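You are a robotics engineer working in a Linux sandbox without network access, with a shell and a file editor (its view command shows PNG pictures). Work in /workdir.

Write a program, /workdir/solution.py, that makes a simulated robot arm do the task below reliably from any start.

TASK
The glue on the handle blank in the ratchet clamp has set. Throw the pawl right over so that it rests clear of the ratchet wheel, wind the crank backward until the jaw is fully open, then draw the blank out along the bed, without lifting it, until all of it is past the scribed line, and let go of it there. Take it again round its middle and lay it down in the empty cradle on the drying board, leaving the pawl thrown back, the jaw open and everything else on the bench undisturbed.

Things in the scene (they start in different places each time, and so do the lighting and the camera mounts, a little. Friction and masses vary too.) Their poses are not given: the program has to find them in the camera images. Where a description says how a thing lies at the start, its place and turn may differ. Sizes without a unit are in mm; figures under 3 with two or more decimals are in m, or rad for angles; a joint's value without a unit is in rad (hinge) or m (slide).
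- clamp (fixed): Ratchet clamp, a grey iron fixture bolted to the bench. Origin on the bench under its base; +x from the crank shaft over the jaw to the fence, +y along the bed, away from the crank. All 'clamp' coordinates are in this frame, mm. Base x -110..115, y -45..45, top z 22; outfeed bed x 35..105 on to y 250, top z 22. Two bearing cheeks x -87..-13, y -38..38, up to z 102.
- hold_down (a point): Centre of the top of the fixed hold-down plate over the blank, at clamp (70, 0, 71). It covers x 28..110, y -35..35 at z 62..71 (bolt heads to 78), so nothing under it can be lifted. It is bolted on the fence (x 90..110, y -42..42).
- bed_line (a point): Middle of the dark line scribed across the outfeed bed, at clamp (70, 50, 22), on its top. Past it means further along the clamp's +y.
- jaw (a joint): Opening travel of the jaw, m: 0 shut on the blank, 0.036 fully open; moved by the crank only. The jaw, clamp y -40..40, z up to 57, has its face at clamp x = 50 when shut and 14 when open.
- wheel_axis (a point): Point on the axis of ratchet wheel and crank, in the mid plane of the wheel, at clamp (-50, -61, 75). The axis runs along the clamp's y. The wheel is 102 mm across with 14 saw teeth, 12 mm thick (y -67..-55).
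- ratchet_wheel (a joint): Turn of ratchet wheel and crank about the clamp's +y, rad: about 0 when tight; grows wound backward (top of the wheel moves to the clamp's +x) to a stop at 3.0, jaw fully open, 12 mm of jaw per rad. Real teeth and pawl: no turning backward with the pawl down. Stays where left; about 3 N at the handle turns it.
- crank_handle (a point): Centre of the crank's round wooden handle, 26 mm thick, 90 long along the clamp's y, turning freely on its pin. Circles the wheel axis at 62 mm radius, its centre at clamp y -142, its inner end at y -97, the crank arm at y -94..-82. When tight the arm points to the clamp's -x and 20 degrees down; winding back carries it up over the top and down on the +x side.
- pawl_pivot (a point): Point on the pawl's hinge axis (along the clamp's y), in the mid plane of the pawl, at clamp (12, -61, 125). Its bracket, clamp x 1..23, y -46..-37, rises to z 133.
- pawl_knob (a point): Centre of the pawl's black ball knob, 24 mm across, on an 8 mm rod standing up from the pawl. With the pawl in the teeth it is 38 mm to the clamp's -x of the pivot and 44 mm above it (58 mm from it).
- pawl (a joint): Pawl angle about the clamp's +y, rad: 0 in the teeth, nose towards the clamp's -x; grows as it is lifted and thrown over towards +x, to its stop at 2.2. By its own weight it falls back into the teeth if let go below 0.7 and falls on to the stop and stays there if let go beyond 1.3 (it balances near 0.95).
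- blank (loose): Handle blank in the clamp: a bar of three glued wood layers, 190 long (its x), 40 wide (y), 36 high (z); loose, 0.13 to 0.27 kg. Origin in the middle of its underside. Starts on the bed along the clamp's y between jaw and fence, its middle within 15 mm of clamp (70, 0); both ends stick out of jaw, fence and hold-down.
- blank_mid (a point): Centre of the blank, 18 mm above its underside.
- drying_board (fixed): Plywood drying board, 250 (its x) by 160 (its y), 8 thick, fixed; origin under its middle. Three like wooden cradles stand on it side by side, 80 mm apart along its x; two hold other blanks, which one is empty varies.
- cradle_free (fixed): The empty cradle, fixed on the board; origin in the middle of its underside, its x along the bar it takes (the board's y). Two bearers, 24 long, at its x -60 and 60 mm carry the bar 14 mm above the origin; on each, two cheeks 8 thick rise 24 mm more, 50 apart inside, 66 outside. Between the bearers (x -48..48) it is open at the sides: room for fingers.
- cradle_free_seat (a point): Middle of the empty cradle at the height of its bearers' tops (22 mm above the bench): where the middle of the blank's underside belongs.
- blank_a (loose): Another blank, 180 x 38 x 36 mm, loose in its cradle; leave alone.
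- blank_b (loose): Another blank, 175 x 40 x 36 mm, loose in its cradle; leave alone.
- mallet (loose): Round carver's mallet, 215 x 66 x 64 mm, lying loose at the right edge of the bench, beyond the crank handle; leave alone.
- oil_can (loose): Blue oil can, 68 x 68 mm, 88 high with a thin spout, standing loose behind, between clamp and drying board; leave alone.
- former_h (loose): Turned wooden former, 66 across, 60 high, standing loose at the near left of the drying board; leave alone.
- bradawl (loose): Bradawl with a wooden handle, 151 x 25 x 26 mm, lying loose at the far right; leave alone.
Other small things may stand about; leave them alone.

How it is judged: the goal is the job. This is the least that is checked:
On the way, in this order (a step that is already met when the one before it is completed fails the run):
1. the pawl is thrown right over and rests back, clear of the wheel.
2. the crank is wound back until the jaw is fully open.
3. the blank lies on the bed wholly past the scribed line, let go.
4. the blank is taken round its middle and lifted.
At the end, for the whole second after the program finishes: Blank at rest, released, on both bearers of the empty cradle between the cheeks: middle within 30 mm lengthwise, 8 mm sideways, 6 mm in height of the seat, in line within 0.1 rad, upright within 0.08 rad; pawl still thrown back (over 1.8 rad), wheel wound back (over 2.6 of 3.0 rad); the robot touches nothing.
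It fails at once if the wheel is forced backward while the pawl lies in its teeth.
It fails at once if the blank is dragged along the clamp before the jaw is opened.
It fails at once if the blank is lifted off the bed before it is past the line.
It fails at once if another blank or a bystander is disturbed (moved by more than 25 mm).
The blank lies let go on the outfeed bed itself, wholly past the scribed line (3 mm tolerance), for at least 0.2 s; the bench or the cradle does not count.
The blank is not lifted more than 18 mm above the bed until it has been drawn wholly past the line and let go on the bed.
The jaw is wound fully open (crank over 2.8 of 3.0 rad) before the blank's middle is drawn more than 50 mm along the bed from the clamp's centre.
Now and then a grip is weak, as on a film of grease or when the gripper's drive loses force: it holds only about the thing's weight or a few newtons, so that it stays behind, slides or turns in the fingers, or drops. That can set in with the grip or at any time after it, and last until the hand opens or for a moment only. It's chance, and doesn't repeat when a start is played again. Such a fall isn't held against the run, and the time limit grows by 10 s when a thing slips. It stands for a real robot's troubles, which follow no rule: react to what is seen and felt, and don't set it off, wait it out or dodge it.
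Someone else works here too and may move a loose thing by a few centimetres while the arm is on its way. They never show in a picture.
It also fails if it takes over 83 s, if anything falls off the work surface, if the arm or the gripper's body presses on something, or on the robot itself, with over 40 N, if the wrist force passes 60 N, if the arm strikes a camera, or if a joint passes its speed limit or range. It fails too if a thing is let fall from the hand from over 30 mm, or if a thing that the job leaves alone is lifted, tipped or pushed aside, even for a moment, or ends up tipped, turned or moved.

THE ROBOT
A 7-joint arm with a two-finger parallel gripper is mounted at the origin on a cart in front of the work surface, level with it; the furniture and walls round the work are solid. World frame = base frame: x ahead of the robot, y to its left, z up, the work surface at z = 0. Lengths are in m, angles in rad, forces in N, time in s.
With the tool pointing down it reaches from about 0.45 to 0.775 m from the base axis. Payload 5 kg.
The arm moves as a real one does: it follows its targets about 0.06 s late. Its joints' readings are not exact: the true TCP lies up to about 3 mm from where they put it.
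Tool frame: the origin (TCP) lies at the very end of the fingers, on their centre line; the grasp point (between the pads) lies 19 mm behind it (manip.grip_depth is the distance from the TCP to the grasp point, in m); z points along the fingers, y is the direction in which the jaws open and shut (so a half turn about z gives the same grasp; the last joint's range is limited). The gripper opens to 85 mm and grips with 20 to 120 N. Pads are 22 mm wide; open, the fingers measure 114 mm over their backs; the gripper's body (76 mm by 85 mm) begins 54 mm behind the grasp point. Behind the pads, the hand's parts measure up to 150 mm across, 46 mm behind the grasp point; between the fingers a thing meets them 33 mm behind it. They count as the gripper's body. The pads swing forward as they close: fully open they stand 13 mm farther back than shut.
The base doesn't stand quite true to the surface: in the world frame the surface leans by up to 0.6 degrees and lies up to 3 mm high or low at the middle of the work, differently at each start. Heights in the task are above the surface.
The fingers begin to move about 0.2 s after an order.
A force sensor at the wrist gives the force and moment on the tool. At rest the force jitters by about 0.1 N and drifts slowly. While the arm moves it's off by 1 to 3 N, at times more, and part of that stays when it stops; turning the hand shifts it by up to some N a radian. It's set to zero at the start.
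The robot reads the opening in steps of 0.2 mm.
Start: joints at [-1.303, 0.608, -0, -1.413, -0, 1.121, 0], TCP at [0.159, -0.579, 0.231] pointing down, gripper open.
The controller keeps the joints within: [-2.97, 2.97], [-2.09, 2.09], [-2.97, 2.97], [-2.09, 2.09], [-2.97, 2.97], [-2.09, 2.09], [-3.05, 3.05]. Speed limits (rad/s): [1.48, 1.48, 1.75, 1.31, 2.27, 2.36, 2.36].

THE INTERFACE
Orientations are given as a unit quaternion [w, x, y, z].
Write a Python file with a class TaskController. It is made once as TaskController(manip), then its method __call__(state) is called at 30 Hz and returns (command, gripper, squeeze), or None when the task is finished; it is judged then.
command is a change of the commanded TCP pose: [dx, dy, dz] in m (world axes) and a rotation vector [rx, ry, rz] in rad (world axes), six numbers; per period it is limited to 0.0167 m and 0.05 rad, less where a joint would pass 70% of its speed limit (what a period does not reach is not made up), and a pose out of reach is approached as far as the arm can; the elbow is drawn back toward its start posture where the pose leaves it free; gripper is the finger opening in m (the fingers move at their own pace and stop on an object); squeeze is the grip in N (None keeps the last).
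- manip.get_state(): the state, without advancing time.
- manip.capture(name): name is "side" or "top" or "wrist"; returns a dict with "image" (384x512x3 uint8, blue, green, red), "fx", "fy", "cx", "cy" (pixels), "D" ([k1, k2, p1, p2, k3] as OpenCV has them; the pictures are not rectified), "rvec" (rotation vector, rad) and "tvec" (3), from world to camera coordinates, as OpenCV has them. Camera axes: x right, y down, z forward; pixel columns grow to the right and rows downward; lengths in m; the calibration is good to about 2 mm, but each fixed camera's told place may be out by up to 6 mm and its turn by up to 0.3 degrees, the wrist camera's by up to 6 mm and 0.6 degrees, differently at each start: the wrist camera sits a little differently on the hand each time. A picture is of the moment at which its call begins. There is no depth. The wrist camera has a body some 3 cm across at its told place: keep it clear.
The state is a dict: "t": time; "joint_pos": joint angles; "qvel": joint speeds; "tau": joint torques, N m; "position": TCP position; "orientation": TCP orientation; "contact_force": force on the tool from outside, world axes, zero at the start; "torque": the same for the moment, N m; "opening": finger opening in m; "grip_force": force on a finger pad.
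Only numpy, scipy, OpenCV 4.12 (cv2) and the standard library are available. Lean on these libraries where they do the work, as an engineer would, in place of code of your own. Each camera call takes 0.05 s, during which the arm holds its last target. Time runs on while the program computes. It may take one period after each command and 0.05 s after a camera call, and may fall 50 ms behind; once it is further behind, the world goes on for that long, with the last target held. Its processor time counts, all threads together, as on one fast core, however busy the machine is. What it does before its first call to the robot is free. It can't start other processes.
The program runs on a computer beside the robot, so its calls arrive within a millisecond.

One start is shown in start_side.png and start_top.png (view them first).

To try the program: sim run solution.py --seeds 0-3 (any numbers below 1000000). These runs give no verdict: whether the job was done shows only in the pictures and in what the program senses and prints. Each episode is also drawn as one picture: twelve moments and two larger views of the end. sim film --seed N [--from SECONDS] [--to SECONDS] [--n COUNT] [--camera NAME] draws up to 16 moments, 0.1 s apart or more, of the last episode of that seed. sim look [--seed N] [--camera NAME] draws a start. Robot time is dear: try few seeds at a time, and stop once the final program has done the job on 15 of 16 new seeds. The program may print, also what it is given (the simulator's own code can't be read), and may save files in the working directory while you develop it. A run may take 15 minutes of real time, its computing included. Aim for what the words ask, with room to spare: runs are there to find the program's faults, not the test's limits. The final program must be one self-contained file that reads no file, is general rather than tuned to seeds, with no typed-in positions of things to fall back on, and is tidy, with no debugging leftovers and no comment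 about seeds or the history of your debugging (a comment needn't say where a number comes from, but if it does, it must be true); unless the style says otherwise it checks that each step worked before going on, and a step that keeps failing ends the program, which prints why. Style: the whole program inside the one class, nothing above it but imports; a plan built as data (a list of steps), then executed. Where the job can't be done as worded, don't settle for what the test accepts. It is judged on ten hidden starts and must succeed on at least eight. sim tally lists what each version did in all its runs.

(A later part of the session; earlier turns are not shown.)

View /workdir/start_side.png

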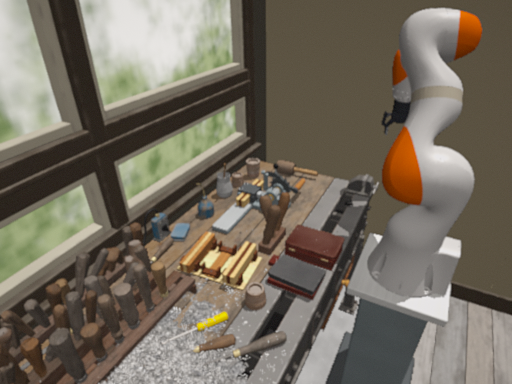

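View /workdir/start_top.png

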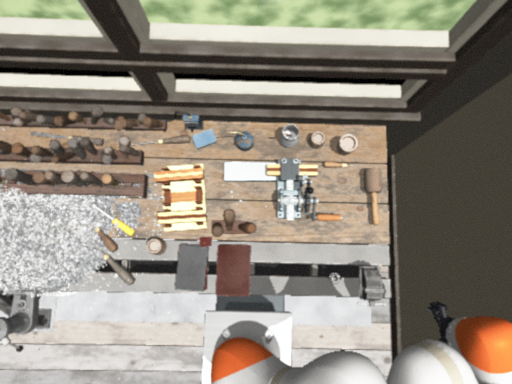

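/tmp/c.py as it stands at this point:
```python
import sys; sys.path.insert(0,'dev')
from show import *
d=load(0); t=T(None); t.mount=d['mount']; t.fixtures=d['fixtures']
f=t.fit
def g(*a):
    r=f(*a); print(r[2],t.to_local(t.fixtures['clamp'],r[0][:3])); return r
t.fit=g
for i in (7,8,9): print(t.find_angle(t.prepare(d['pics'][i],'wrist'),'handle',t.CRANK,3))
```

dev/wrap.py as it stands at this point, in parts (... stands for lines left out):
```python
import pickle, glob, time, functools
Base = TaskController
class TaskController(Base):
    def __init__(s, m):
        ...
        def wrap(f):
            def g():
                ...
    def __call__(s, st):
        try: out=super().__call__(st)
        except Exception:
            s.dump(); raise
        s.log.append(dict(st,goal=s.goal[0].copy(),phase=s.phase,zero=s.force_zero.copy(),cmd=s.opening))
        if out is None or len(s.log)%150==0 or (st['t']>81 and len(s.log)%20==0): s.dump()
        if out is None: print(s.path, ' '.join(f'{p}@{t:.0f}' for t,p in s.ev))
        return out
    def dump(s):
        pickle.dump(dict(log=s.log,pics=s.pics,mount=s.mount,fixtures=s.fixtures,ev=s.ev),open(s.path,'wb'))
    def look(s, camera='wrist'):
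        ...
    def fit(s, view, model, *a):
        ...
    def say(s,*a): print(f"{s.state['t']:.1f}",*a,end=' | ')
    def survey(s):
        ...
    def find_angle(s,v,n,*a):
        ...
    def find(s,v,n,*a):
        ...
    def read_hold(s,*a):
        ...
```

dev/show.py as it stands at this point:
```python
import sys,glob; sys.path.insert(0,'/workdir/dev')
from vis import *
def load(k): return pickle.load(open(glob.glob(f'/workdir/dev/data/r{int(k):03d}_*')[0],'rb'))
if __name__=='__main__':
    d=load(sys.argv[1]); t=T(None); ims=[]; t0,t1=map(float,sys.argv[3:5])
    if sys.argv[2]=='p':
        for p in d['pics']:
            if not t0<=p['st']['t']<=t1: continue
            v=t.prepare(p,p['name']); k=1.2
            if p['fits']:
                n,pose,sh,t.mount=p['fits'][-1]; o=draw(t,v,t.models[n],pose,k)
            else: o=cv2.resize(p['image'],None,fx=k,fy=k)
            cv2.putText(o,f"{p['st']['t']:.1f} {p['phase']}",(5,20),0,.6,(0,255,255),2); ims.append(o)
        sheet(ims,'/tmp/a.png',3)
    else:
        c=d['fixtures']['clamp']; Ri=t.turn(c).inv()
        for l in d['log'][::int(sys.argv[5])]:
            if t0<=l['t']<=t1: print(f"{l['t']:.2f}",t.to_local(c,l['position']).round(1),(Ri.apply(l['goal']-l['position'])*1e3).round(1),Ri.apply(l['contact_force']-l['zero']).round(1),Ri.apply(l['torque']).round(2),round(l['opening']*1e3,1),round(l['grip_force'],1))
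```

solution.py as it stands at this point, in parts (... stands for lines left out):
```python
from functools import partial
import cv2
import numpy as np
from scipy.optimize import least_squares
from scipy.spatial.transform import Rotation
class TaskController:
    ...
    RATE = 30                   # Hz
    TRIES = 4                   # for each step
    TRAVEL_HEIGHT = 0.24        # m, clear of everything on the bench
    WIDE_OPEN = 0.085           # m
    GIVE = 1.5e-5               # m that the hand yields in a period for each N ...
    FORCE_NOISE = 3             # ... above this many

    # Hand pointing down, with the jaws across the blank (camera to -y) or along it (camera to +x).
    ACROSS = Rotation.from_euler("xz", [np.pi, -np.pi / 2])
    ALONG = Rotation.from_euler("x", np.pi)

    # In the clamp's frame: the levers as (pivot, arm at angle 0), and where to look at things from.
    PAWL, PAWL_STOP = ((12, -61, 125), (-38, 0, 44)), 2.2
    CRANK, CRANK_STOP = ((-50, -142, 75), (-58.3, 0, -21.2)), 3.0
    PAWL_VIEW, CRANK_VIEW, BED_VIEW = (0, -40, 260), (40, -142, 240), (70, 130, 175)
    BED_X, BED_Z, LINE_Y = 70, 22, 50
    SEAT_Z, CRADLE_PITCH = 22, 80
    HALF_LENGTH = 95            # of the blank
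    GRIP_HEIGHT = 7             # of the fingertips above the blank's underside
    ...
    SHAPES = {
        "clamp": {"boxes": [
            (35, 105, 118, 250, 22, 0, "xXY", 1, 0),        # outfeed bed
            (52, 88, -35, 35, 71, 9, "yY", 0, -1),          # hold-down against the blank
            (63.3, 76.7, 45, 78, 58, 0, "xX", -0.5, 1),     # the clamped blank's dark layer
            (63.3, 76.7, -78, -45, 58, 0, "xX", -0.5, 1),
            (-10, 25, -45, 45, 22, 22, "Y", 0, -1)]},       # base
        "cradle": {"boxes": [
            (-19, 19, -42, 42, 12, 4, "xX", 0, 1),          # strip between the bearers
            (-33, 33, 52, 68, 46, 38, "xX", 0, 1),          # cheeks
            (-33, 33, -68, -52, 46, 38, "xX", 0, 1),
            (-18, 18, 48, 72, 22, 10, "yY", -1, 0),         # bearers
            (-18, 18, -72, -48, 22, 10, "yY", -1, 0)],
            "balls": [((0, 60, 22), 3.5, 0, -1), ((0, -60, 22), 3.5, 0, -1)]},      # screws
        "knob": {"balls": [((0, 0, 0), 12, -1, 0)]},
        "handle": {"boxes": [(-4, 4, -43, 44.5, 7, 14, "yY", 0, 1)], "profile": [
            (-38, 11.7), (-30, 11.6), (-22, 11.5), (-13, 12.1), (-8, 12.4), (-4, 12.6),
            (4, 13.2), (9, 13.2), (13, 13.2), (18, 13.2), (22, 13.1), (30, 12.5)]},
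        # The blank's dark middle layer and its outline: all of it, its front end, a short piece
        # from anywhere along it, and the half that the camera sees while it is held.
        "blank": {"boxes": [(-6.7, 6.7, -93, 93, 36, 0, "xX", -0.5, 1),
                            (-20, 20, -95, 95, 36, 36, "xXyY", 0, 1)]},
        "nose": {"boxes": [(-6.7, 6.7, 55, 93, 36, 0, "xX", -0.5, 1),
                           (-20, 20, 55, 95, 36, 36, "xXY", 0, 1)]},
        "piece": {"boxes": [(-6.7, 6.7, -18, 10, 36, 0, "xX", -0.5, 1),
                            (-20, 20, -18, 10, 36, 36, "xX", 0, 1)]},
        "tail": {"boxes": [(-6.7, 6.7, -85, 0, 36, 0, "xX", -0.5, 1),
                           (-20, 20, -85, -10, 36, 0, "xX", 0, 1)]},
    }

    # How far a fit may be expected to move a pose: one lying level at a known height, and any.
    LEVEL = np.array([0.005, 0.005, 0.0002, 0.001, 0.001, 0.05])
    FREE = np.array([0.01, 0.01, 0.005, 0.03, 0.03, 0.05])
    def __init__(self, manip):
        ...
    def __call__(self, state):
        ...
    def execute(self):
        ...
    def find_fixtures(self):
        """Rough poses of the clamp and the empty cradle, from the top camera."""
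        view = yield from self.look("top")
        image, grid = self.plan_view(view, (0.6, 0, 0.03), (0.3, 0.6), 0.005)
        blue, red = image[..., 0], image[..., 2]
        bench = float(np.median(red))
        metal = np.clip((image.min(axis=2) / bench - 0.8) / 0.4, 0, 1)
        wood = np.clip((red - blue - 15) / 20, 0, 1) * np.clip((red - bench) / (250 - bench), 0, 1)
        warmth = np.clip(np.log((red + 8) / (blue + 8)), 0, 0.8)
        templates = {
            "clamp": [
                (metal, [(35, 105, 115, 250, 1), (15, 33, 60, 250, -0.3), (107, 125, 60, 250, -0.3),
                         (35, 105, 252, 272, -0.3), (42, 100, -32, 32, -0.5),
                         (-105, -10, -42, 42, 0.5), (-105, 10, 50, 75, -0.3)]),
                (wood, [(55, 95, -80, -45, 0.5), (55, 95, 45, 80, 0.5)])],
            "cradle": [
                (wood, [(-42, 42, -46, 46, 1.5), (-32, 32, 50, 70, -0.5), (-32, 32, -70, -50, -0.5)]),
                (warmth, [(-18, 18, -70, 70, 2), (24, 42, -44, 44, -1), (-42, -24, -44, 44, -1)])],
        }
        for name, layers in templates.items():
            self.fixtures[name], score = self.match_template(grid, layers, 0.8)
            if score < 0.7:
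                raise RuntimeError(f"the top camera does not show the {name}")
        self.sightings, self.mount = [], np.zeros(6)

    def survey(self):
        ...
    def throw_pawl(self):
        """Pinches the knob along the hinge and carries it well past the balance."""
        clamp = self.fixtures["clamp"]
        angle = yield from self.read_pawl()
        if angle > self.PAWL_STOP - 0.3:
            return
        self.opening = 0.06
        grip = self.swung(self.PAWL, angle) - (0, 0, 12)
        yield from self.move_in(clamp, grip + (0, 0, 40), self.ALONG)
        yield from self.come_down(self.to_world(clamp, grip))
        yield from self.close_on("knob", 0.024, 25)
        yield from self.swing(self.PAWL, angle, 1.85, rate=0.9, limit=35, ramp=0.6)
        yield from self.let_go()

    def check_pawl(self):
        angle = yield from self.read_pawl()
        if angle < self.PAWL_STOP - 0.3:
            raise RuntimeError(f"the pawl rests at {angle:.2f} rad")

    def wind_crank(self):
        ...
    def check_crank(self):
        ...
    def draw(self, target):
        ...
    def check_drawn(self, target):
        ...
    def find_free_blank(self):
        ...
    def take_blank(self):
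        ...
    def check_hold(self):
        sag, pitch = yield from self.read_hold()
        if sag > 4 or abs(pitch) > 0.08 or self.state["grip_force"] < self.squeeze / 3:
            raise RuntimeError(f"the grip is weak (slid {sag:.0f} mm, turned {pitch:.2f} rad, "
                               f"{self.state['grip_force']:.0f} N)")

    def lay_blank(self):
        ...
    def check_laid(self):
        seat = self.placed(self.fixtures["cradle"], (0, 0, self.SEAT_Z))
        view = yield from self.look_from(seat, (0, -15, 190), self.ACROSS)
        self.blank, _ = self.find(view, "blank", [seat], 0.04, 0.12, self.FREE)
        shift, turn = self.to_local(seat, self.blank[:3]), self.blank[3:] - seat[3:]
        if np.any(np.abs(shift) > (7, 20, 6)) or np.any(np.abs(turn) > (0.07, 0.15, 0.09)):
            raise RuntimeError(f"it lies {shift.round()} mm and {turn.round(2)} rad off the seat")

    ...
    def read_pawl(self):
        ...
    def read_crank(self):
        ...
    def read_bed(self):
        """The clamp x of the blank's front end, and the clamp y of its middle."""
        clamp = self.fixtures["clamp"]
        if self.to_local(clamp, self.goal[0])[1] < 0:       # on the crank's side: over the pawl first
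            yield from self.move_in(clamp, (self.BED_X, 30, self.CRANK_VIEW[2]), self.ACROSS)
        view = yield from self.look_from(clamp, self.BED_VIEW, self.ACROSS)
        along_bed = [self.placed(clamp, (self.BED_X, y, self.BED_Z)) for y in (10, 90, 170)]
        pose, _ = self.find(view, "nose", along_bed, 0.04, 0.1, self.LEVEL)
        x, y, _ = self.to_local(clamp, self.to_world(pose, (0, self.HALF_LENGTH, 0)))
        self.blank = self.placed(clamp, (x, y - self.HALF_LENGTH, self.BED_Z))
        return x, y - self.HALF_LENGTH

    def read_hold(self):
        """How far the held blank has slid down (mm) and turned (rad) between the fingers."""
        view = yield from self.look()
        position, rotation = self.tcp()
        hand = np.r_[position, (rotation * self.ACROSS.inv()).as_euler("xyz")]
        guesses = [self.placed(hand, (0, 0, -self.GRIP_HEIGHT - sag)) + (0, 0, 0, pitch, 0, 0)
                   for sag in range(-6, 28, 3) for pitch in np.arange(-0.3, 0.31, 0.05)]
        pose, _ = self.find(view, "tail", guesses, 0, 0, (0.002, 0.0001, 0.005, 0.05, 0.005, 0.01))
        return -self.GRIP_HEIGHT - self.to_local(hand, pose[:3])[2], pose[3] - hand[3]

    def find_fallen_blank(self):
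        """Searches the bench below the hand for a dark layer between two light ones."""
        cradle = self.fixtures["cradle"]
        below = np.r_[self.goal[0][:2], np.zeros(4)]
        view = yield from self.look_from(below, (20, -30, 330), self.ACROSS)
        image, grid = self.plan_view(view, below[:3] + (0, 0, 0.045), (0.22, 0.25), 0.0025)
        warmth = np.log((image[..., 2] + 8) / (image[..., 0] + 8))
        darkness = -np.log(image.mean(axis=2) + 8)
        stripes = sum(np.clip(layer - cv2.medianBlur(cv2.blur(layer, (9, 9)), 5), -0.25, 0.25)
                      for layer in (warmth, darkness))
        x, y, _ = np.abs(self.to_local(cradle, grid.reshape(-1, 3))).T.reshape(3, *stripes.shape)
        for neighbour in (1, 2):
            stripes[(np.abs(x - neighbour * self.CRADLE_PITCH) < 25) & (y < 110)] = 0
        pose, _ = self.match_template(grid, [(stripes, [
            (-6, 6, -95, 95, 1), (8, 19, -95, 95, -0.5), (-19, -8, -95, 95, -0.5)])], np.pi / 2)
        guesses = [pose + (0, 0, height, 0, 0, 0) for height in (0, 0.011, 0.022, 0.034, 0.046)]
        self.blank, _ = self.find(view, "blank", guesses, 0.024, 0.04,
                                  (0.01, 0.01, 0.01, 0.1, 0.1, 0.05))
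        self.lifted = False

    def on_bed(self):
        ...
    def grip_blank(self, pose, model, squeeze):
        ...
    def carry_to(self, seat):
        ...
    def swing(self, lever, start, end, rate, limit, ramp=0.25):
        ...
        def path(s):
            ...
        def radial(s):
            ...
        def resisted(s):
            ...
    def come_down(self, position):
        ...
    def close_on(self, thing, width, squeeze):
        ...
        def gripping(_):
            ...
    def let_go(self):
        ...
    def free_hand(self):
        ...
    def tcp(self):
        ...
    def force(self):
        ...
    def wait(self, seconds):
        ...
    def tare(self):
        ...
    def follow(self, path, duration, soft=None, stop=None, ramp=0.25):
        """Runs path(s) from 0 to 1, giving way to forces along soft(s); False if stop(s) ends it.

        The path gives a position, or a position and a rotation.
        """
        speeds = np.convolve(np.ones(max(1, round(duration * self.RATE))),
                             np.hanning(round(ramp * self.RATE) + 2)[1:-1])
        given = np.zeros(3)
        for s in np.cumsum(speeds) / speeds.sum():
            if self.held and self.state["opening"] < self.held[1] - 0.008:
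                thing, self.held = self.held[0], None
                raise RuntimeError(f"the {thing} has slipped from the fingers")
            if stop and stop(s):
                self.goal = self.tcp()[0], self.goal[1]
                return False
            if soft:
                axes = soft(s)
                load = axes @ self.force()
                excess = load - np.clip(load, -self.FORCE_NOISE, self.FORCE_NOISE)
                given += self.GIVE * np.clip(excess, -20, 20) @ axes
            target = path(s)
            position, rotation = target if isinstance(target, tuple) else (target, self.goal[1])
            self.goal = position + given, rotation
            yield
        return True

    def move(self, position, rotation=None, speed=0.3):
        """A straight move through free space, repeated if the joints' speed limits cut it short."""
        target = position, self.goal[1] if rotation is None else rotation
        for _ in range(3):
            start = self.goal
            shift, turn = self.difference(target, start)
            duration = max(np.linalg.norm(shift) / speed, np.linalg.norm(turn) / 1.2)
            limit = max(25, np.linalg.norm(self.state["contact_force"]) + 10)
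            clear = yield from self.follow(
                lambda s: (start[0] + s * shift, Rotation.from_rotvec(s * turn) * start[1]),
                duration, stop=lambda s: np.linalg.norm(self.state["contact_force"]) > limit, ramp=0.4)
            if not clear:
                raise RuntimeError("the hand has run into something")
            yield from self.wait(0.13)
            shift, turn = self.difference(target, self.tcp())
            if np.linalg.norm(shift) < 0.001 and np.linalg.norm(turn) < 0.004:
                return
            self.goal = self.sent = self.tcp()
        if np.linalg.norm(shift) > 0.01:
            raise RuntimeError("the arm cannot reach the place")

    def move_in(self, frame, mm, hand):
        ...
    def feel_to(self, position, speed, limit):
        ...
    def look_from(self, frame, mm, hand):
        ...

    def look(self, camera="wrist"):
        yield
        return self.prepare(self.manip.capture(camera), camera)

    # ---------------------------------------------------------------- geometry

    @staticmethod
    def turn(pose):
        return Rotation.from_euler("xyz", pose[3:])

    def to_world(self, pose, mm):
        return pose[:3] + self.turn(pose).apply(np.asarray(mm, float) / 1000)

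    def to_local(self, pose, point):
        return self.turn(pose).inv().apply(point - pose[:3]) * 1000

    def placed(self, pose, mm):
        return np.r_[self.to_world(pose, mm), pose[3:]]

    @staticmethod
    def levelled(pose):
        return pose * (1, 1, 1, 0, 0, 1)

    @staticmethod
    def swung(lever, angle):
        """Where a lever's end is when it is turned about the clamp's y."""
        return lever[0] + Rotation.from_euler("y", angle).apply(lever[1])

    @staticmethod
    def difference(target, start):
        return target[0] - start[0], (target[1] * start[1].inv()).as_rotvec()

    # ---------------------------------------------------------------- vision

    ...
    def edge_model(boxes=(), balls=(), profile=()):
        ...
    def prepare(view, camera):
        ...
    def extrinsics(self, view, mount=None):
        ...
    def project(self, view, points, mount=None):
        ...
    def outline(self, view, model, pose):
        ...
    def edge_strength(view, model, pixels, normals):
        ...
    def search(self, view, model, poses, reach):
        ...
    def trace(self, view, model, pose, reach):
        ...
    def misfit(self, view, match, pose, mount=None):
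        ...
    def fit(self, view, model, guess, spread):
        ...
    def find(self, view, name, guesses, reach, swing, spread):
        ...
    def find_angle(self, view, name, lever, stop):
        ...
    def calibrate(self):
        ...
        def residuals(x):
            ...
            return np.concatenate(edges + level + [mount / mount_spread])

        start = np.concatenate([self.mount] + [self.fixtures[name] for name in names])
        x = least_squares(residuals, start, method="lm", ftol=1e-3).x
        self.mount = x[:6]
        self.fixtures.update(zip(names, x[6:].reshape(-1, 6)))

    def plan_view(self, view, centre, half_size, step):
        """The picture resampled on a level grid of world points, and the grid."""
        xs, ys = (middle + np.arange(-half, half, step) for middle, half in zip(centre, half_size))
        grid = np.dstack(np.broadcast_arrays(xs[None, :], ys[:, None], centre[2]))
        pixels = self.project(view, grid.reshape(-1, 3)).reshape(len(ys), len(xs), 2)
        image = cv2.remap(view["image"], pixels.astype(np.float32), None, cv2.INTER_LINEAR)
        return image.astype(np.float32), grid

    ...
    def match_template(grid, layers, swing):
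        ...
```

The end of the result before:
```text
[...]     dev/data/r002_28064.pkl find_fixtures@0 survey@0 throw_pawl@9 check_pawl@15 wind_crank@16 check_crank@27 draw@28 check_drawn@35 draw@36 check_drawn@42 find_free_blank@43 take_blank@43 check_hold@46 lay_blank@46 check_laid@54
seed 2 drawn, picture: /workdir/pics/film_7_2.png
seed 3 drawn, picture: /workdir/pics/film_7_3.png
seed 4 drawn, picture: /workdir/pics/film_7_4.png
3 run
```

```bash
cd /workdir; sed -i "s|s.path=f'dev/data.*|s.path=None|" dev/wrap.py
python3 - <<'E'
s=open('dev/wrap.py').read()
s=s.replace("    def dump(s):\n","    def dump(s):\n        if s.path is None: s.path='dev/data/r%03d_%d.pkl'%(RUN,int(s.pics[0]['image'].sum())%100000)\n")
open('dev/wrap.py','w').write(s)
s=open('dev/show.py').read()
s=s.replace("f'/workdir/dev/data/r{int(k):03d}_*'","f'/workdir/dev/data/r{k}*'")
open('dev/show.py','w').write(s)
E
cat > dev/run.sh <<'E'
cd /workdir; n=$(ls dev/data/r*.pkl | wc -l); (cat solution.py; echo "RUN=$n"; cat dev/wrap.py) > dev/logged.py; sim run dev/logged.py --seeds $1
E
python3 -c "
import sys; sys.path.insert(0,'dev')
from show import *
print(load('002')['fixtures'])"; sim film --seed 3 --from 37 --to 52 --n 12 --camera wrist
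```

```text
{'clamp': array([ 0.6115, -0.1984, -0.0018,  0.0042,  0.0002, -0.192 ]), 'cradle': array([ 0.5809,  0.274 , -0.0025,  0.0017,  0.0009, -0.2289])}
picture: /workdir/pics/part_0_3.png
```

View /workdir/pics/part_0_3.png

```bash
cd /workdir; python3 dev/show.py 002 l 46 55 5; python3 dev/show.py 002 p 30 60
```

View /tmp/a.png

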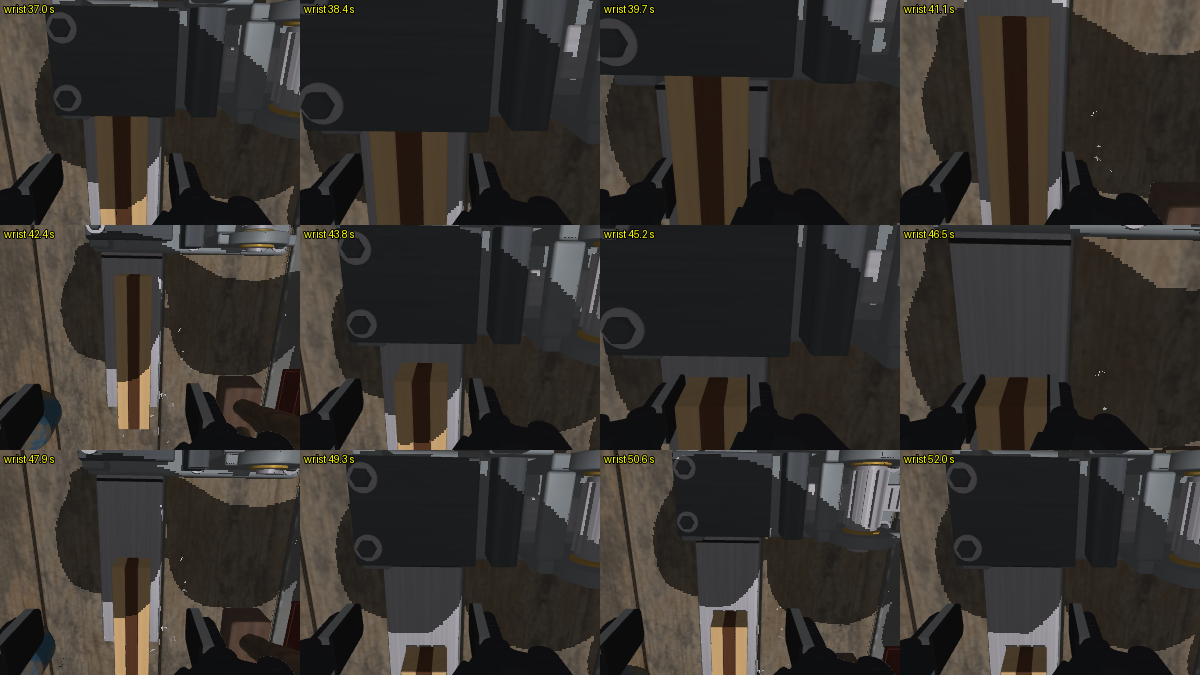

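```text
46.12 [ 69.4 164.3  33.8] [0.2 0.1 8.5] [-0.7 -0.5 -3.3] [ 0. -0.  0.] 39.0 60.5
46.29 [ 69.6 164.4  51.1] [-0.   0.   6.2] [-0.1 -0.5 -0.9] [ 0.01 -0.    0.  ] 39.0 60.5
46.46 [ 69.7 164.5  59.2] [-0.2  0.   0. ] [ 0.1 -0.3 -0.9] [ 0.   -0.01  0.01] 39.0 60.5
46.62 [ 69.6 164.5  59.2] [-0.   0.   0.1] [-0.1  0.1 -1.7] [0.   0.01 0.  ] 39.0 60.5
46.84 [ 69.4 164.4  61.7] [0.2 0.1 9.8] [-0.4 -0.  -4. ] [-0.01  0.01  0.01] 39.0 60.5
47.01 [ 69.2 164.6  89.6] [ 0.3  0.1 25.2] [ 0.9  0.3 -3.5] [0.01 0.01 0.  ] 39.0 60.5
47.17 [ 69.6 164.8 139.3] [-0.   0.1 26. ] [-0.3  0.8 -2.2] [-0. -0.  0.] 39.0 60.5
47.34 [ 69.6 165.  189.9] [-0.1  0.1 24.4] [-0.1 -0.9 -2.2] [-0.01  0.   -0.  ] 39.0 60.5
47.51 [ 69.8 165.2 231.1] [-0.3  0.   8.4] [-0.7  0.   1.9] [-0.01 -0.    0.  ] 39.7 21.2
47.67 [ 69.7 165.2 241.4] [-0.2 -0.  -0.2] [-0.1 -0.  -1.2] [0.01 0.01 0.  ] 39.7 19.5
47.84 [ 69.5 165.3 241.1] [-0.9  1.3  0. ] [ 0.2 -0.4 -1.7] [-0.03 -0.02  0.01] 39.7 19.5
48.01 [ 64.4 172.9 241. ] [-9.3 14.6  0.1] [ 1.7 -3.2 -1.5] [-0.17 -0.1   0.01] 39.7 19.5
48.17 [ 42.9 206.4 240.9] [-14.   21.7   0. ] [ 0.4 -1.2 -1.7] [-0.02 -0.01  0.01] 39.7 19.5
48.34 [ 15.7 248.6 240.8] [-13.9  21.5  -0.1] [-0.1  0.  -1.3] [-0. -0. -0.] 39.7 19.5
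48.51 [-11.4 290.6 240.6] [-13.9  21.5  -0.1] [-0.1  0.1 -1.2] [0.01 0.   0.01] 39.7 19.5
48.67 [-38.5 332.5 240.4] [-13.9  21.5  -0.1] [-1.   1.2 -2.5] [0. 0. 0.] 39.7 19.5
48.84 [-65.6 374.4 240.3] [-13.9  21.5  -0.1] [-0.7  0.5 -2. ] [ 0.   -0.01  0.01] 39.7 19.5
49.01 [-92.6 416.3 240.1] [-13.1  20.2  -0.1] [-0.6  0.7 -0.8] [0.03 0.01 0.01] 39.7 19.5
49.17 [-114.8  450.5  239.9] [-4.5  7.  -0. ] [-2.2  3.3 -0.8] [0.19 0.11 0.01] 39.7 19.5
49.34 [-120.4  459.   239.9] [ 0.2 -0.2  0. ] [-0.4  0.5 -1.8] [0.03 0.03 0.01] 39.7 19.5
49.51 [-120.2  458.9  239.8] [-0.  -0.  -1.5] [ 0.1 -0.2 -1.4] [-0.   -0.01  0.01] 39.7 19.5
49.67 [-120.   458.9  230.6] [ -0.2  -0.2 -17. ] [-0.1  0.7  1.6] [ 0.01 -0.    0.  ] 39.7 19.5
49.84 [-120.   458.7  191.2] [ -0.2  -0.2 -25.5] [-0.2  0.1 -1.1] [ 0.01 -0.    0.01] 39.7 19.5
50.01 [-120.1  458.4  141.5] [ -0.   -0.1 -24.9] [ 0.6 -0.2 -1.6] [ 0.   -0.    0.01] 39.7 19.5
50.17 [-120.3  458.    97.2] [  0.1   0.1 -12.1] [ 0.3 -0.4 -5. ] [ 0.   -0.    0.01] 39.7 19.5
50.34 [-120.3  457.9   81.5] [ 0.2  0.2 -0. ] [-0.1 -0.1 -2.3] [ 0.01  0.   -0.  ] 39.7 19.5
50.51 [-120.1  458.    81.4] [ 0.  0. -0.] [ 0.   0.1 -1.2] [-0.    0.01  0.  ] 39.7 19.5
50.73 [-120.   458.1   78.6] [-0.2 -0.1 -7.6] [ 0.2 -0.2  0.3] [0.   0.01 0.01] 39.7 19.5
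50.89 [-120.1  458.    62.5] [ 0.   0.  -5.1] [ 0.   0.2 -3.1] [-0.    0.01 -0.01] 39.7 19.5
51.06 [-120.2  457.9   56.6] [0.1 0.1 0.2] [-0.2  0.1 -1.6] [ 0.  0. -0.] 39.7 19.5
51.23 [-120.1  458.    56.7] [-0.  0.  0.] [0. 0. 0.] [-0.    0.   -0.01] 39.7 19.5
51.39 [-120.1  458.    56.2] [-0.   0.  -1.5] [ 0.3 -0.1  0.4] [-0.    0.01  0.01] 39.7 19.5
51.56 [-120.1  458.    52.7] [-0.   0.  -2.1] [ 0.3 -0.2 -0. ] [0.   0.02 0.  ] 39.7 19.5
51.73 [-120.1  458.    48.6] [ 0.   0.  -2.1] [-0.  -0.3  0.1] [ 0.01 -0.    0.01] 39.7 19.5
51.89 [-120.1  458.    44.5] [ 0.   0.  -2.1] [0.1 0.2 0.1] [ 0.   -0.02  0.  ] 39.7 19.5
52.06 [-120.1  458.    40.4] [-0.   0.  -2.1] [ 0.5 -0.1 -0.1] [-0.    0.01 -0.  ] 39.7 19.5
52.23 [-120.1  457.9   36.3] [-0.   0.  -1.7] [ 0.2  0.1 -0.2] [-0.01 -0.    0.  ] 39.7 19.5
52.39 [-120.2  457.9   33.8] [ 0.   0.1 -0. ] [ 0.1 -0.2 -0.4] [-0.01 -0.    0.01] 39.7 19.5
52.56 [-120.1  457.9   33.5] [-0.   0.  -0.7] [ 0.2 -0.1  0.1] [-0.    0.    0.01] 39.7 19.5
52.73 [-120.1  457.9   31.8] [-0.  0. -1.] [ 0.  -0.5 -0.1] [ 0.   -0.01  0.  ] 39.7 19.5
52.89 [-120.1  457.9   29.8] [-0.  0. -1.] [-0.8 -0.4  3.4] [-0.02  0.21 -0.01] 39.7 18.9
53.06 [-120.1  458.    27.9] [-0.  -0.  -1.1] [-0.5 -0.3  3. ] [0.   0.19 0.01] 39.7 19.7
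53.23 [-120.1  458.    25.9] [-0.  -0.  -1.1] [-0.7 -0.2  3.1] [ 0.01  0.19 -0.01] 39.7 19.5
53.39 [-120.1  458.    23.9] [-0.  -0.  -1.1] [-0.6 -0.   3.2] [ 0.    0.17 -0.01] 39.9 19.5
53.56 [-120.1  458.    22.1] [0. 0. 0.] [-0.5 -1.2 15.7] [-0.32  0.39 -0.01] 39.4 59.1
53.73 [-120.   458.    22.2] [-0.1 -0.  -0.2] [-0.3 -0.4  4.7] [-0.07  0.16  0.01] 39.4 59.9
53.89 [-120.   458.    22.1] [-0.  -0.   0.1] [ 0.2 -0.   1.1] [-0. -0. -0.] 56.6 0.0
54.06 [-120.2  457.9   24.7] [0.1 0.1 9.5] [ 0.1 -0.3 -1.1] [-0. -0.  0.] 57.4 0.0
54.23 [-120.2  458.    49.7] [ 0.1  0.2 15.1] [-0.2 -0.5  0.6] [ 0.   -0.01 -0.  ] 57.4 0.0
54.39 [-119.8  458.4   71.2] [-0.3 -0.2  0.9] [ 0.3 -0.4  2.9] [ 0.   -0.01  0.01] 57.4 0.0
54.56 [-120.   458.2   72.2] [-0.1 -0.  -0. ] [ 0.2 -0.2  1. ] [-0.01 -0.    0.01] 57.4 0.0
54.73 [-120.2  457.8   74.6] [ 0.1 -0.9  9.4] [-0.1  0.2 -1.3] [ 0.01  0.   -0.  ] 57.4 0.0
54.89 [-120.4  454.8  101.8] [ 0.2 -2.4 24.3] [-0.1  0.2 -0.3] [0.   0.01 0.01] 74.8 0.0
```

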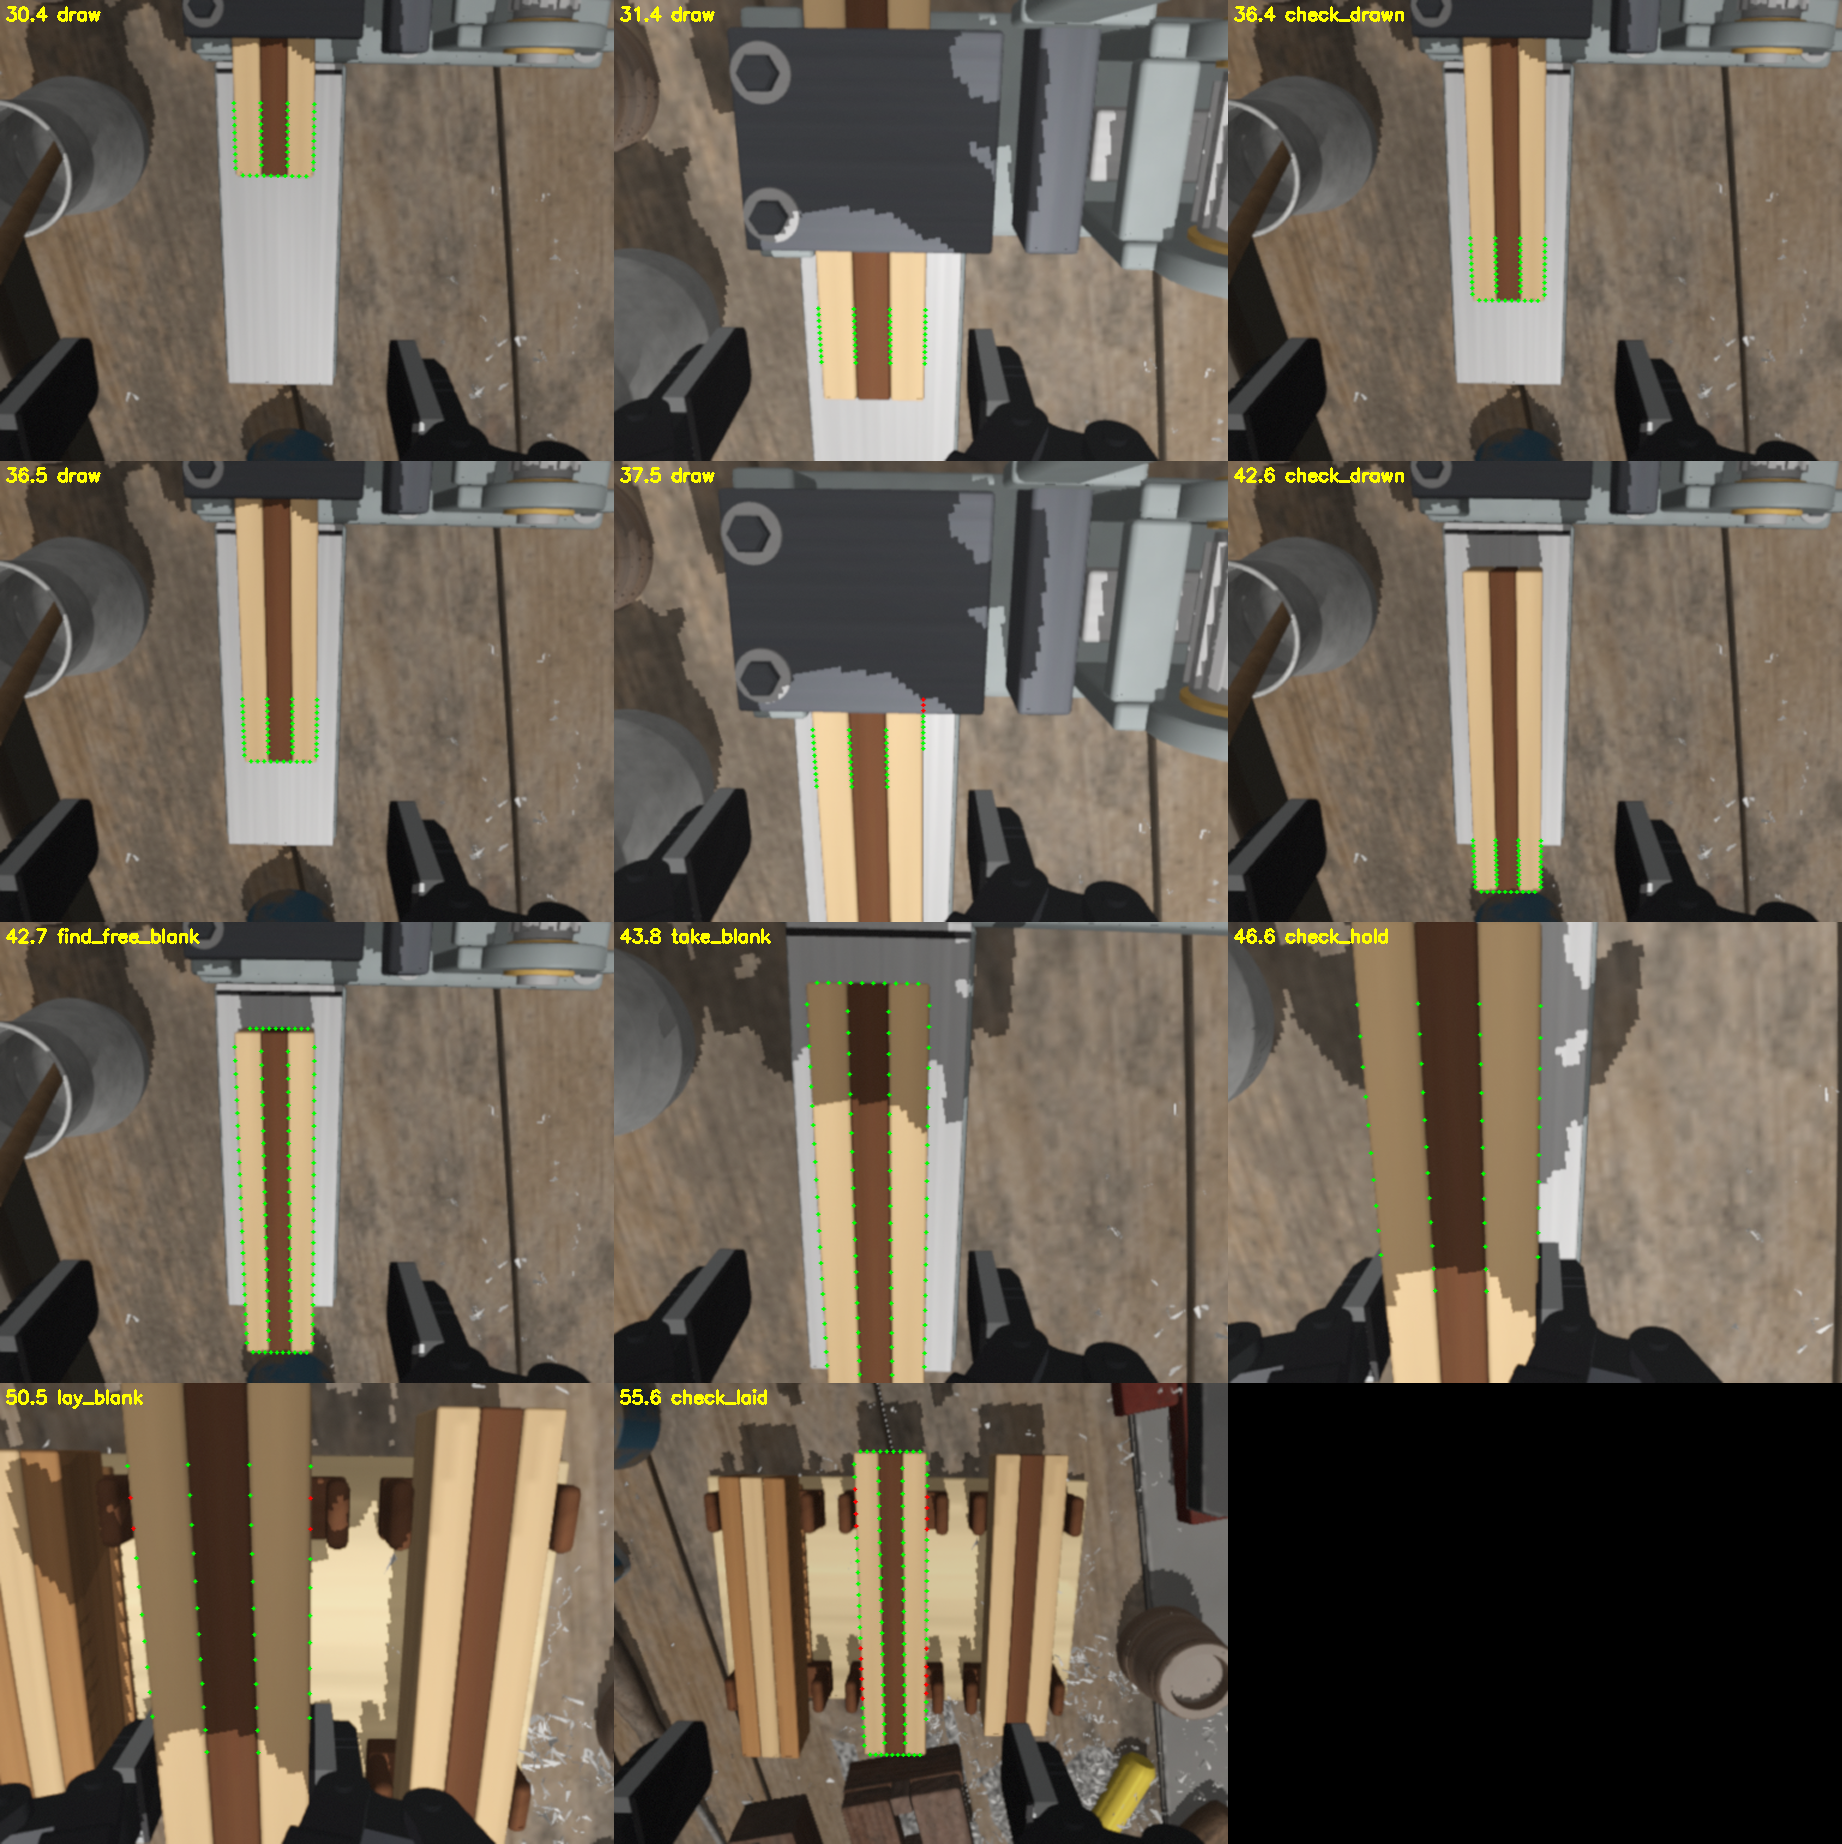

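```bash
cd /workdir; python3 - <<'E'
s=open('solution.py').read()
def rep(a,b):
    global s
    assert s.count(a)==1,a
    s=s.replace(a,b)
i=s.index('        along_bed = [self.placed'); j=s.index('    def read_hold')
s=s[:i]+'''        top_of_blank = self.placed(clamp, (self.BED_X, 165, self.BED_Z + 36))
        image, grid = self.plan_view(view, top_of_blank, (60, 122), 1)
        # The dark layer is warmer in colour than the wood 13 mm to either side, in light or shade.
        warmth = cv2.blur(self.warmth(image), (7, 3))
        ridge = warmth[:, 13:-13] - np.maximum(warmth[:, :-26], warmth[:, 26:])
        _, labels = cv2.connectedComponents(np.uint8(ridge > 0.08))
        areas = np.bincount(labels.ravel(), minlength=2)[1:]
        if areas.max() < 100:
            raise RuntimeError("the blank is not to be seen on the bed")
        stripe = self.to_local(clamp, grid[:, 13:-13][labels == areas.argmax() + 1])
        x, middle = stripe[:, 0].mean(), stripe[:, 1].max() - self.HALF_LENGTH
        self.blank = self.placed(clamp, (x, middle, self.BED_Z))
        return x, middle

'''+s[j:]
rep('"""The clamp x of the blank\'s front end, and the clamp y of its middle."""','"""The clamp x of the part of the blank that is out on the bed, and the y of its middle."""')
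i=s.index('    def plan_view'); j=s.index('        pixels = self.project(view, grid')
s=s[:i]+'''    def plan_view(self, view, frame, half_size, step):
        """The picture resampled on a grid (mm) in a frame's level plane, and the grid in the world."""
        xs, ys = (np.arange(-half, half, step) for half in half_size)
        local = np.dstack(np.broadcast_arrays(xs[None, :], ys[:, None], 0))
        grid = self.to_world(frame, local.reshape(-1, 3)).reshape(local.shape)
'''+s[j:]
rep("self.plan_view(view, (0.6, 0, 0.03), (0.3, 0.6), 0.005)","self.plan_view(view, np.array([0.6, 0, 0.03, 0, 0, 0]), (300, 600), 5)")
rep("self.plan_view(view, below[:3] + (0, 0, 0.045), (0.22, 0.25), 0.0025)","self.plan_view(view, self.placed(below, (0, 0, 45)), (220, 250), 2.5)")
rep("np.clip(np.log((red + 8) / (blue + 8)), 0, 0.8)","np.clip(self.warmth(image), 0, 0.8)")
rep('''        warmth = np.log((image[..., 2] + 8) / (image[..., 0] + 8))
        darkness = -np.log(image.mean(axis=2) + 8)
        stripes = sum(np.clip(layer - cv2.medianBlur(cv2.blur(layer, (9, 9)), 5), -0.25, 0.25)
                      for layer in (warmth, darkness))
''','''        warmth = self.warmth(image)
        stripes = np.clip(warmth - cv2.blur(warmth, (13, 13)), -0.1, 0.15)
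''')
rep('''    @staticmethod
    def prepare(view, camera):
        """Adds the gradients of brightness and of warmth (red over blue, blind to shadows)."""
        image = view["image"].astype(np.float32) + 8
        layers = np.dstack([np.log(image.mean(axis=2)), 2 * np.log(image[..., 2] / image[..., 0])])
''','''    @staticmethod
    def warmth(image):
        """Red over blue, which shadows hardly change."""
        return np.log((image[..., 2] + 8) / (image[..., 0] + 8))

    def prepare(self, view, camera):
        """Adds the gradients of brightness and warmth to a picture."""
        image = view["image"].astype(np.float32)
        layers = np.dstack([np.log(image.mean(axis=2) + 8), 2 * self.warmth(image)])
''')
rep('''        "nose": {"boxes": [(-6.7, 6.7, 55, 93, 36, 0, "xX", -0.5, 1),
                           (-20, 20, 55, 95, 36, 36, "xXY", 0, 1)]},
''','')
rep('''all of it, its front end, a short piece
        # from anywhere along it, and''','''all of it, a short piece from anywhere
        # along it, and''')
rep('''        angle = yield from self.read_pawl()
        if angle > self.PAWL_STOP - 0.3:''','''        angle = max(0, (yield from self.read_pawl()))
        if angle > self.PAWL_THROWN:''')
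rep("if angle < self.PAWL_STOP - 0.3:","if angle < self.PAWL_THROWN:")
rep("PAWL, PAWL_STOP = ((12, -61, 125), (-38, 0, 44)), 2.2","PAWL, PAWL_THROWN, PAWL_STOP = ((12, -61, 125), (-38, 0, 44)), 1.8, 2.2")
rep("(7, 20, 6)","(7, 20, 10)")
rep('''            if stop and stop(s):
''','''            if self.lifted and self.state["grip_force"] < self.squeeze / 2:
                self.squeeze = self.MAX_SQUEEZE
            if stop and stop(s):
''')
rep("    GIVE = ","    MAX_SQUEEZE = 120           # N\n    GIVE = ")
rep('''                duration, stop=lambda s: np.linalg.norm(self.state["contact_force"]) > limit, ramp=0.4)''','''                duration, stop=lambda s: np.linalg.norm(self.state["contact_force"]) > limit,
                ramp=0.6 if self.held else 0.4)''')
rep(''' or self.state["grip_force"] < self.squeeze / 3:
            raise RuntimeError(f"the grip is weak (slid {sag:.0f} mm, turned {pitch:.2f} rad, "
                               f"{self.state['grip_force']:.0f} N)")''',''' or self.state["grip_force"] < 30:
            raise RuntimeError(f"the grip is weak (slid {sag:.0f} mm, turned {pitch:.2f} rad, "
                               f"{self.state['grip_force']:.0f} N)")''')
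open('solution.py','w').write(s)
s=open('dev/wrap.py').read()
s+='''    def read_bed(s):
        r=yield from super().read_bed(); s.say('bed',np.round(r,1)); return r
'''
open('dev/wrap.py','w').write(s)
E
cat > /tmp/c.py <<'E'
import sys; sys.path.insert(0,'dev')
from show import *
def run(g):
    try:
        while 1: next(g)
    except StopIteration as e: return e.value
def give(v):
    def f(*a):
        yield
        return v
    return f
if __name__=='__main__':
  for k,idx in (('002',(9,11,14)),('001',(9,11))):
    d=load(k); t=T(None); t.mount=d['mount']; t.fixtures=d['fixtures']
    for i in idx:
        p=d['pics'][i]; t.goal=(p['st']['position'],None); t.look_from=give(t.prepare(p,'wrist')); print(run(t.read_bed()))
        image,grid=t.plan_view(p,t.placed(t.fixtures['clamp'],(70,165,58)),(60,122),1); w=cv2.blur(t.warmth(image),(7,3)); print((w[:,13:-13]-np.maximum(w[:,:-26],w[:,26:])).max(1)[::12].round(2))
E
python3 /tmp/c.py; bash dev/run.sh 3,5,6,7
```

```text
(np.float64(69.99999999999993), np.float64(5.999999999999986))
[0.31 0.32 0.33 0.32 0.32 0.05 0.   0.02 0.01 0.03 0.01 0.02 0.06 0.05 0.01 0.01 0.06 0.07 0.07 0.01 0.07]
(np.float64(68.09742895805137), np.float64(75.99999999999997))
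[0.31 0.34 0.34 0.33 0.33 0.33 0.33 0.33 0.34 0.32 0.32 0.02 0.06 0.05 0.01 0.01 0.06 0.07 0.07 0.01 0.07]
(np.float64(69.3249884098284), np.float64(163.0))
[0.06 0.02 0.01 0.34 0.34 0.34 0.34 0.34 0.34 0.34 0.33 0.33 0.33 0.33 0.32 0.33 0.32 0.32 0.06 0.01 0.07]
(np.float64(70.72687224669599), np.float64(-4.999999999999972))
[0.19 0.19 0.18 0.15 0.06 0.01 0.05 0.05 0.03 0.01 0.01 0.02 0.03 0.07 0.02 0.07 0.05 0.04 0.11 0.02 0.02]
(np.float64(67.1762767710049), np.float64(161.00000000000006))
[0.   0.02 0.03 0.14 0.19 0.21 0.22 0.23 0.24 0.25 0.27 0.24 0.13 0.14 0.15 0.16 0.17 0.16 0.14 0.01 0.02]
seed 3: ran (56.81 s, 0.64 s of it while the program computed)
  peaks (forces smoothed over 0.04 s; joint_speed as a share of its limit): {'wrist_N': 19.37, 'joint_speed': 0.7}
  printed:
    9.1 mount [ 2.698 -1.86   1.516 -6.191 -6.973 13.269] {'clamp': array([ 531.427, -201.006,   -1.873,    3.28 ,   -1.119,   -4.735]), 'cradle': array([518.001, 265.222,  -1.415,   2.369,  -1.589, -76.425])} [0.95, 0.94, 0.93, 0.99] | 9.2 knob -0.1 1.0 | 16.4 knob 2.135 0.94 | 18.3 handle 0.08 0.95 | 27.7 handle 2.975 1.0 | 29.8 bed [70.1 -4. ] | 30.8 piece [70.1 83.9 22. ] [-0.   -0.   -0.01] 1.0 | 35.9 bed [66.6 78. ] | 36.0 bed [66.5 78. ] | 36.9 piece [66.4 95.9 22. ] [-0.    0.    0.01] 1.0 | 42.1 bed [ 66.6 166. ] | 42.2 blank [ 66.7 165.4  22.2] [ 0.  0. -0.] 0.94 | 43.2 blank [ 66.6 164.9  22.3] [ 0.  0. -0.] 0.99 | 46.2 hold [-1.281 -0.01 ] 1.0 60 | 50.6 hold [-0.433 -0.002] 0.61 60 | 55.3 blank [-0.8 -0.6 23.2] [ 0.01  0.01 -0.  ] 0.71 | Done after 55.3 s.
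    dev/data/r003_51790.pkl find_fixtures@0 survey@0 throw_pawl@9 check_pawl@16 wind_crank@16 check_crank@27 draw@28 check_drawn@35 draw@36 check_drawn@41 find_free_blank@42 take_blank@42 check_hold@46 lay_blank@46 check_laid@54
seed 5: ran (57.18 s, 0.97 s of it while the program computed)
  peaks (forces smoothed over 0.04 s; joint_speed as a share of its limit): {'wrist_N': 17.64, 'joint_speed': 0.7}
  printed:
    8.8 mount [ 4.011 -6.582  2.551 -5.093 -2.602 12.877] {'clamp': array([ 594.182, -194.67 ,   -2.446,    5.31 ,   -0.148, -121.129]), 'cradle': array([ 651.517,  251.138,   -0.459,    2.749,    0.439, -193.951])} [0.98, 1.0, 0.95, 0.94] | 8.9 knob -0.04 1.0 | 16.1 knob 2.105 0.88 | 18.1 handle 0.05 1.0 | 28.0 handle 3.02 1.0 | 30.1 bed [69.5 -4. ] | 31.1 piece [70.  66.3 21.9] [ 0.  0. -0.] 1.0 | 36.2 bed [67.7 77. ] | 36.3 bed [67.7 77. ] | 37.2 piece [67.9 86.3 21.9] [ 0.  0. -0.] 1.0 | 42.4 bed [ 67.9 163. ] | 42.5 blank [ 67.8 165.4  21.8] [-0.  0. -0.] 0.99 | 43.6 blank [ 67.7 165.2  21.8] [-0.  0. -0.] 0.98 | 46.6 hold [ 0.244 -0.02 ] 1.0 60 | 51.0 hold [-0.145 -0.013] 0.93 60 | 55.8 blank [ 0.3 -1.5 25.3] [-0.01 -0.   -0.  ] 0.76 | Done after 55.8 s.
    dev/data/r003_57722.pkl find_fixtures@0 survey@0 throw_pawl@9 check_pawl@15 wind_crank@16 check_crank@27 draw@28 check_drawn@35 draw@36 check_drawn@42 find_free_blank@42 take_blank@43 check_hold@47 lay_blank@47 check_laid@55
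seed 6: ran (64.51 s, 1.32 s of it while the program computed)
  peaks (forces smoothed over 0.04 s; joint_speed as a share of its limit): {'wrist_N': 17.61, 'joint_speed': 0.7}
  printed:
    9.0 mount [ 3.643 -1.255 -0.479 -7.767 -4.168 11.846] {'clamp': array([ 565.703, -214.901,    3.031,    2.884,    1.872,  -79.397]), 'cradle': array([489.63 , 245.34 ,   2.972,   3.741,   1.185,  57.167])} [0.99, 0.98, 1.0, 1.0] | 9.1 knob -0.055 1.0 | 16.3 knob 2.105 0.94 | 18.2 handle 0.11 1.0 | 28.2 handle 2.975 1.0 | 30.4 bed [70.4  3. ] | 31.3 piece [69.9 78.  21.9] [ 0.    0.   -0.01] 1.0 | 36.4 bed [66.3 78. ] | 36.5 bed [66.3 78. ] | 37.4 piece [66. 74. 22.] [ 0.    0.   -0.01] 1.0 | 42.5 bed [ 66.6 164. ] | 42.6 blank [ 66.5 164.4  22. ] [ 0.  0. -0.] 1.0 | 43.7 blank [ 66.3 164.   22. ] [-0. -0. -0.] 1.0 | 46.4 s: could not take the blank: the blank has slipped from the fingers.
    48.9 blank [ 68.7 164.3  21.3] [0.03 0.04 0.01] 1.0 | 50.2 blank [ 68.9 164.8  20.2] [0.03 0.04 0.02] 1.0 | 51.3 blank [ 68.5 165.1  21.8] [0.03 0.04 0.02] 0.99 | 54.3 hold [-2.303 -0.049] 1.0 60 | 58.8 hold [-3.283 -0.031] 0.82 60 | 63.1 blank [-0.4 -1.  26.4] [-0.01  0.   -0.01] 0.77 | Done after 63.1 s.
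    dev/data/r003_87866.pkl find_fixtures@0 survey@0 throw_pawl@9 check_pawl@15 wind_crank@16 check_crank@27 draw@28 check_drawn@36 draw@36 check_drawn@42 find_free_blank@43 take_blank@43 find_free_blank@48 take_blank@50 check_hold@54 lay_blank@54 check_laid@62
seed 7: ran (56.65 s, 1.02 s of it while the program computed)
  peaks (forces smoothed over 0.04 s; joint_speed as a share of its limit): {'wrist_N': 21.72, 'joint_speed': 0.7}
  printed:
    9.0 mount [  0.516  -2.089   1.064 -10.721  -1.405   7.752] {'clamp': array([ 554.887, -197.531,    0.574,    5.92 ,    0.323, -137.255]), 'cradle': array([ 518.548,  285.529,    1.585,    3.179,    0.435, -171.24 ])} [1.0, 0.9, 1.0, 1.0] | 9.1 knob -0.07 1.0 | 16.4 knob 2.135 0.94 | 18.3 handle 0.065 0.98 | 27.8 handle 2.99 1.0 | 29.8 bed [70.4  9. ] | 30.8 piece [70.6 84.3 21.9] [ 0.   -0.   -0.01] 1.0 | 35.8 bed [66.8 79. ] | 35.8 bed [66.8 79. ] | 36.8 piece [67.1 98.4 21.8] [ 0.   -0.   -0.01] 1.0 | 41.9 bed [ 67.7 164. ] | 42.0 blank [ 67.6 164.8  22. ] [ 0.  0. -0.] 1.0 | 43.1 blank [ 67.8 164.6  22. ] [ 0. -0. -0.] 1.0 | 46.2 hold [-1.12  -0.016] 1.0 61 | 50.7 hold [-1.23  -0.011] 0.91 61 | 55.2 blank [-0.2 -0.1 23.2] [ 0.02  0.   -0.  ] 0.88 | Done after 55.2 s.
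    dev/data/r003_76469.pkl find_fixtures@0 survey@0 throw_pawl@9 check_pawl@16 wind_crank@16 check_crank@27 draw@28 check_drawn@35 draw@36 check_drawn@41 find_free_blank@42 take_blank@42 check_hold@46 lay_blank@46 check_laid@54
seed 3 drawn, picture: /workdir/pics/film_11_3.png
seed 5 drawn, picture: /workdir/pics/film_11_5.png
seed 6 drawn, picture: /workdir/pics/film_11_6.png
seed 7 drawn, picture: /workdir/pics/film_11_7.png
4 run
```

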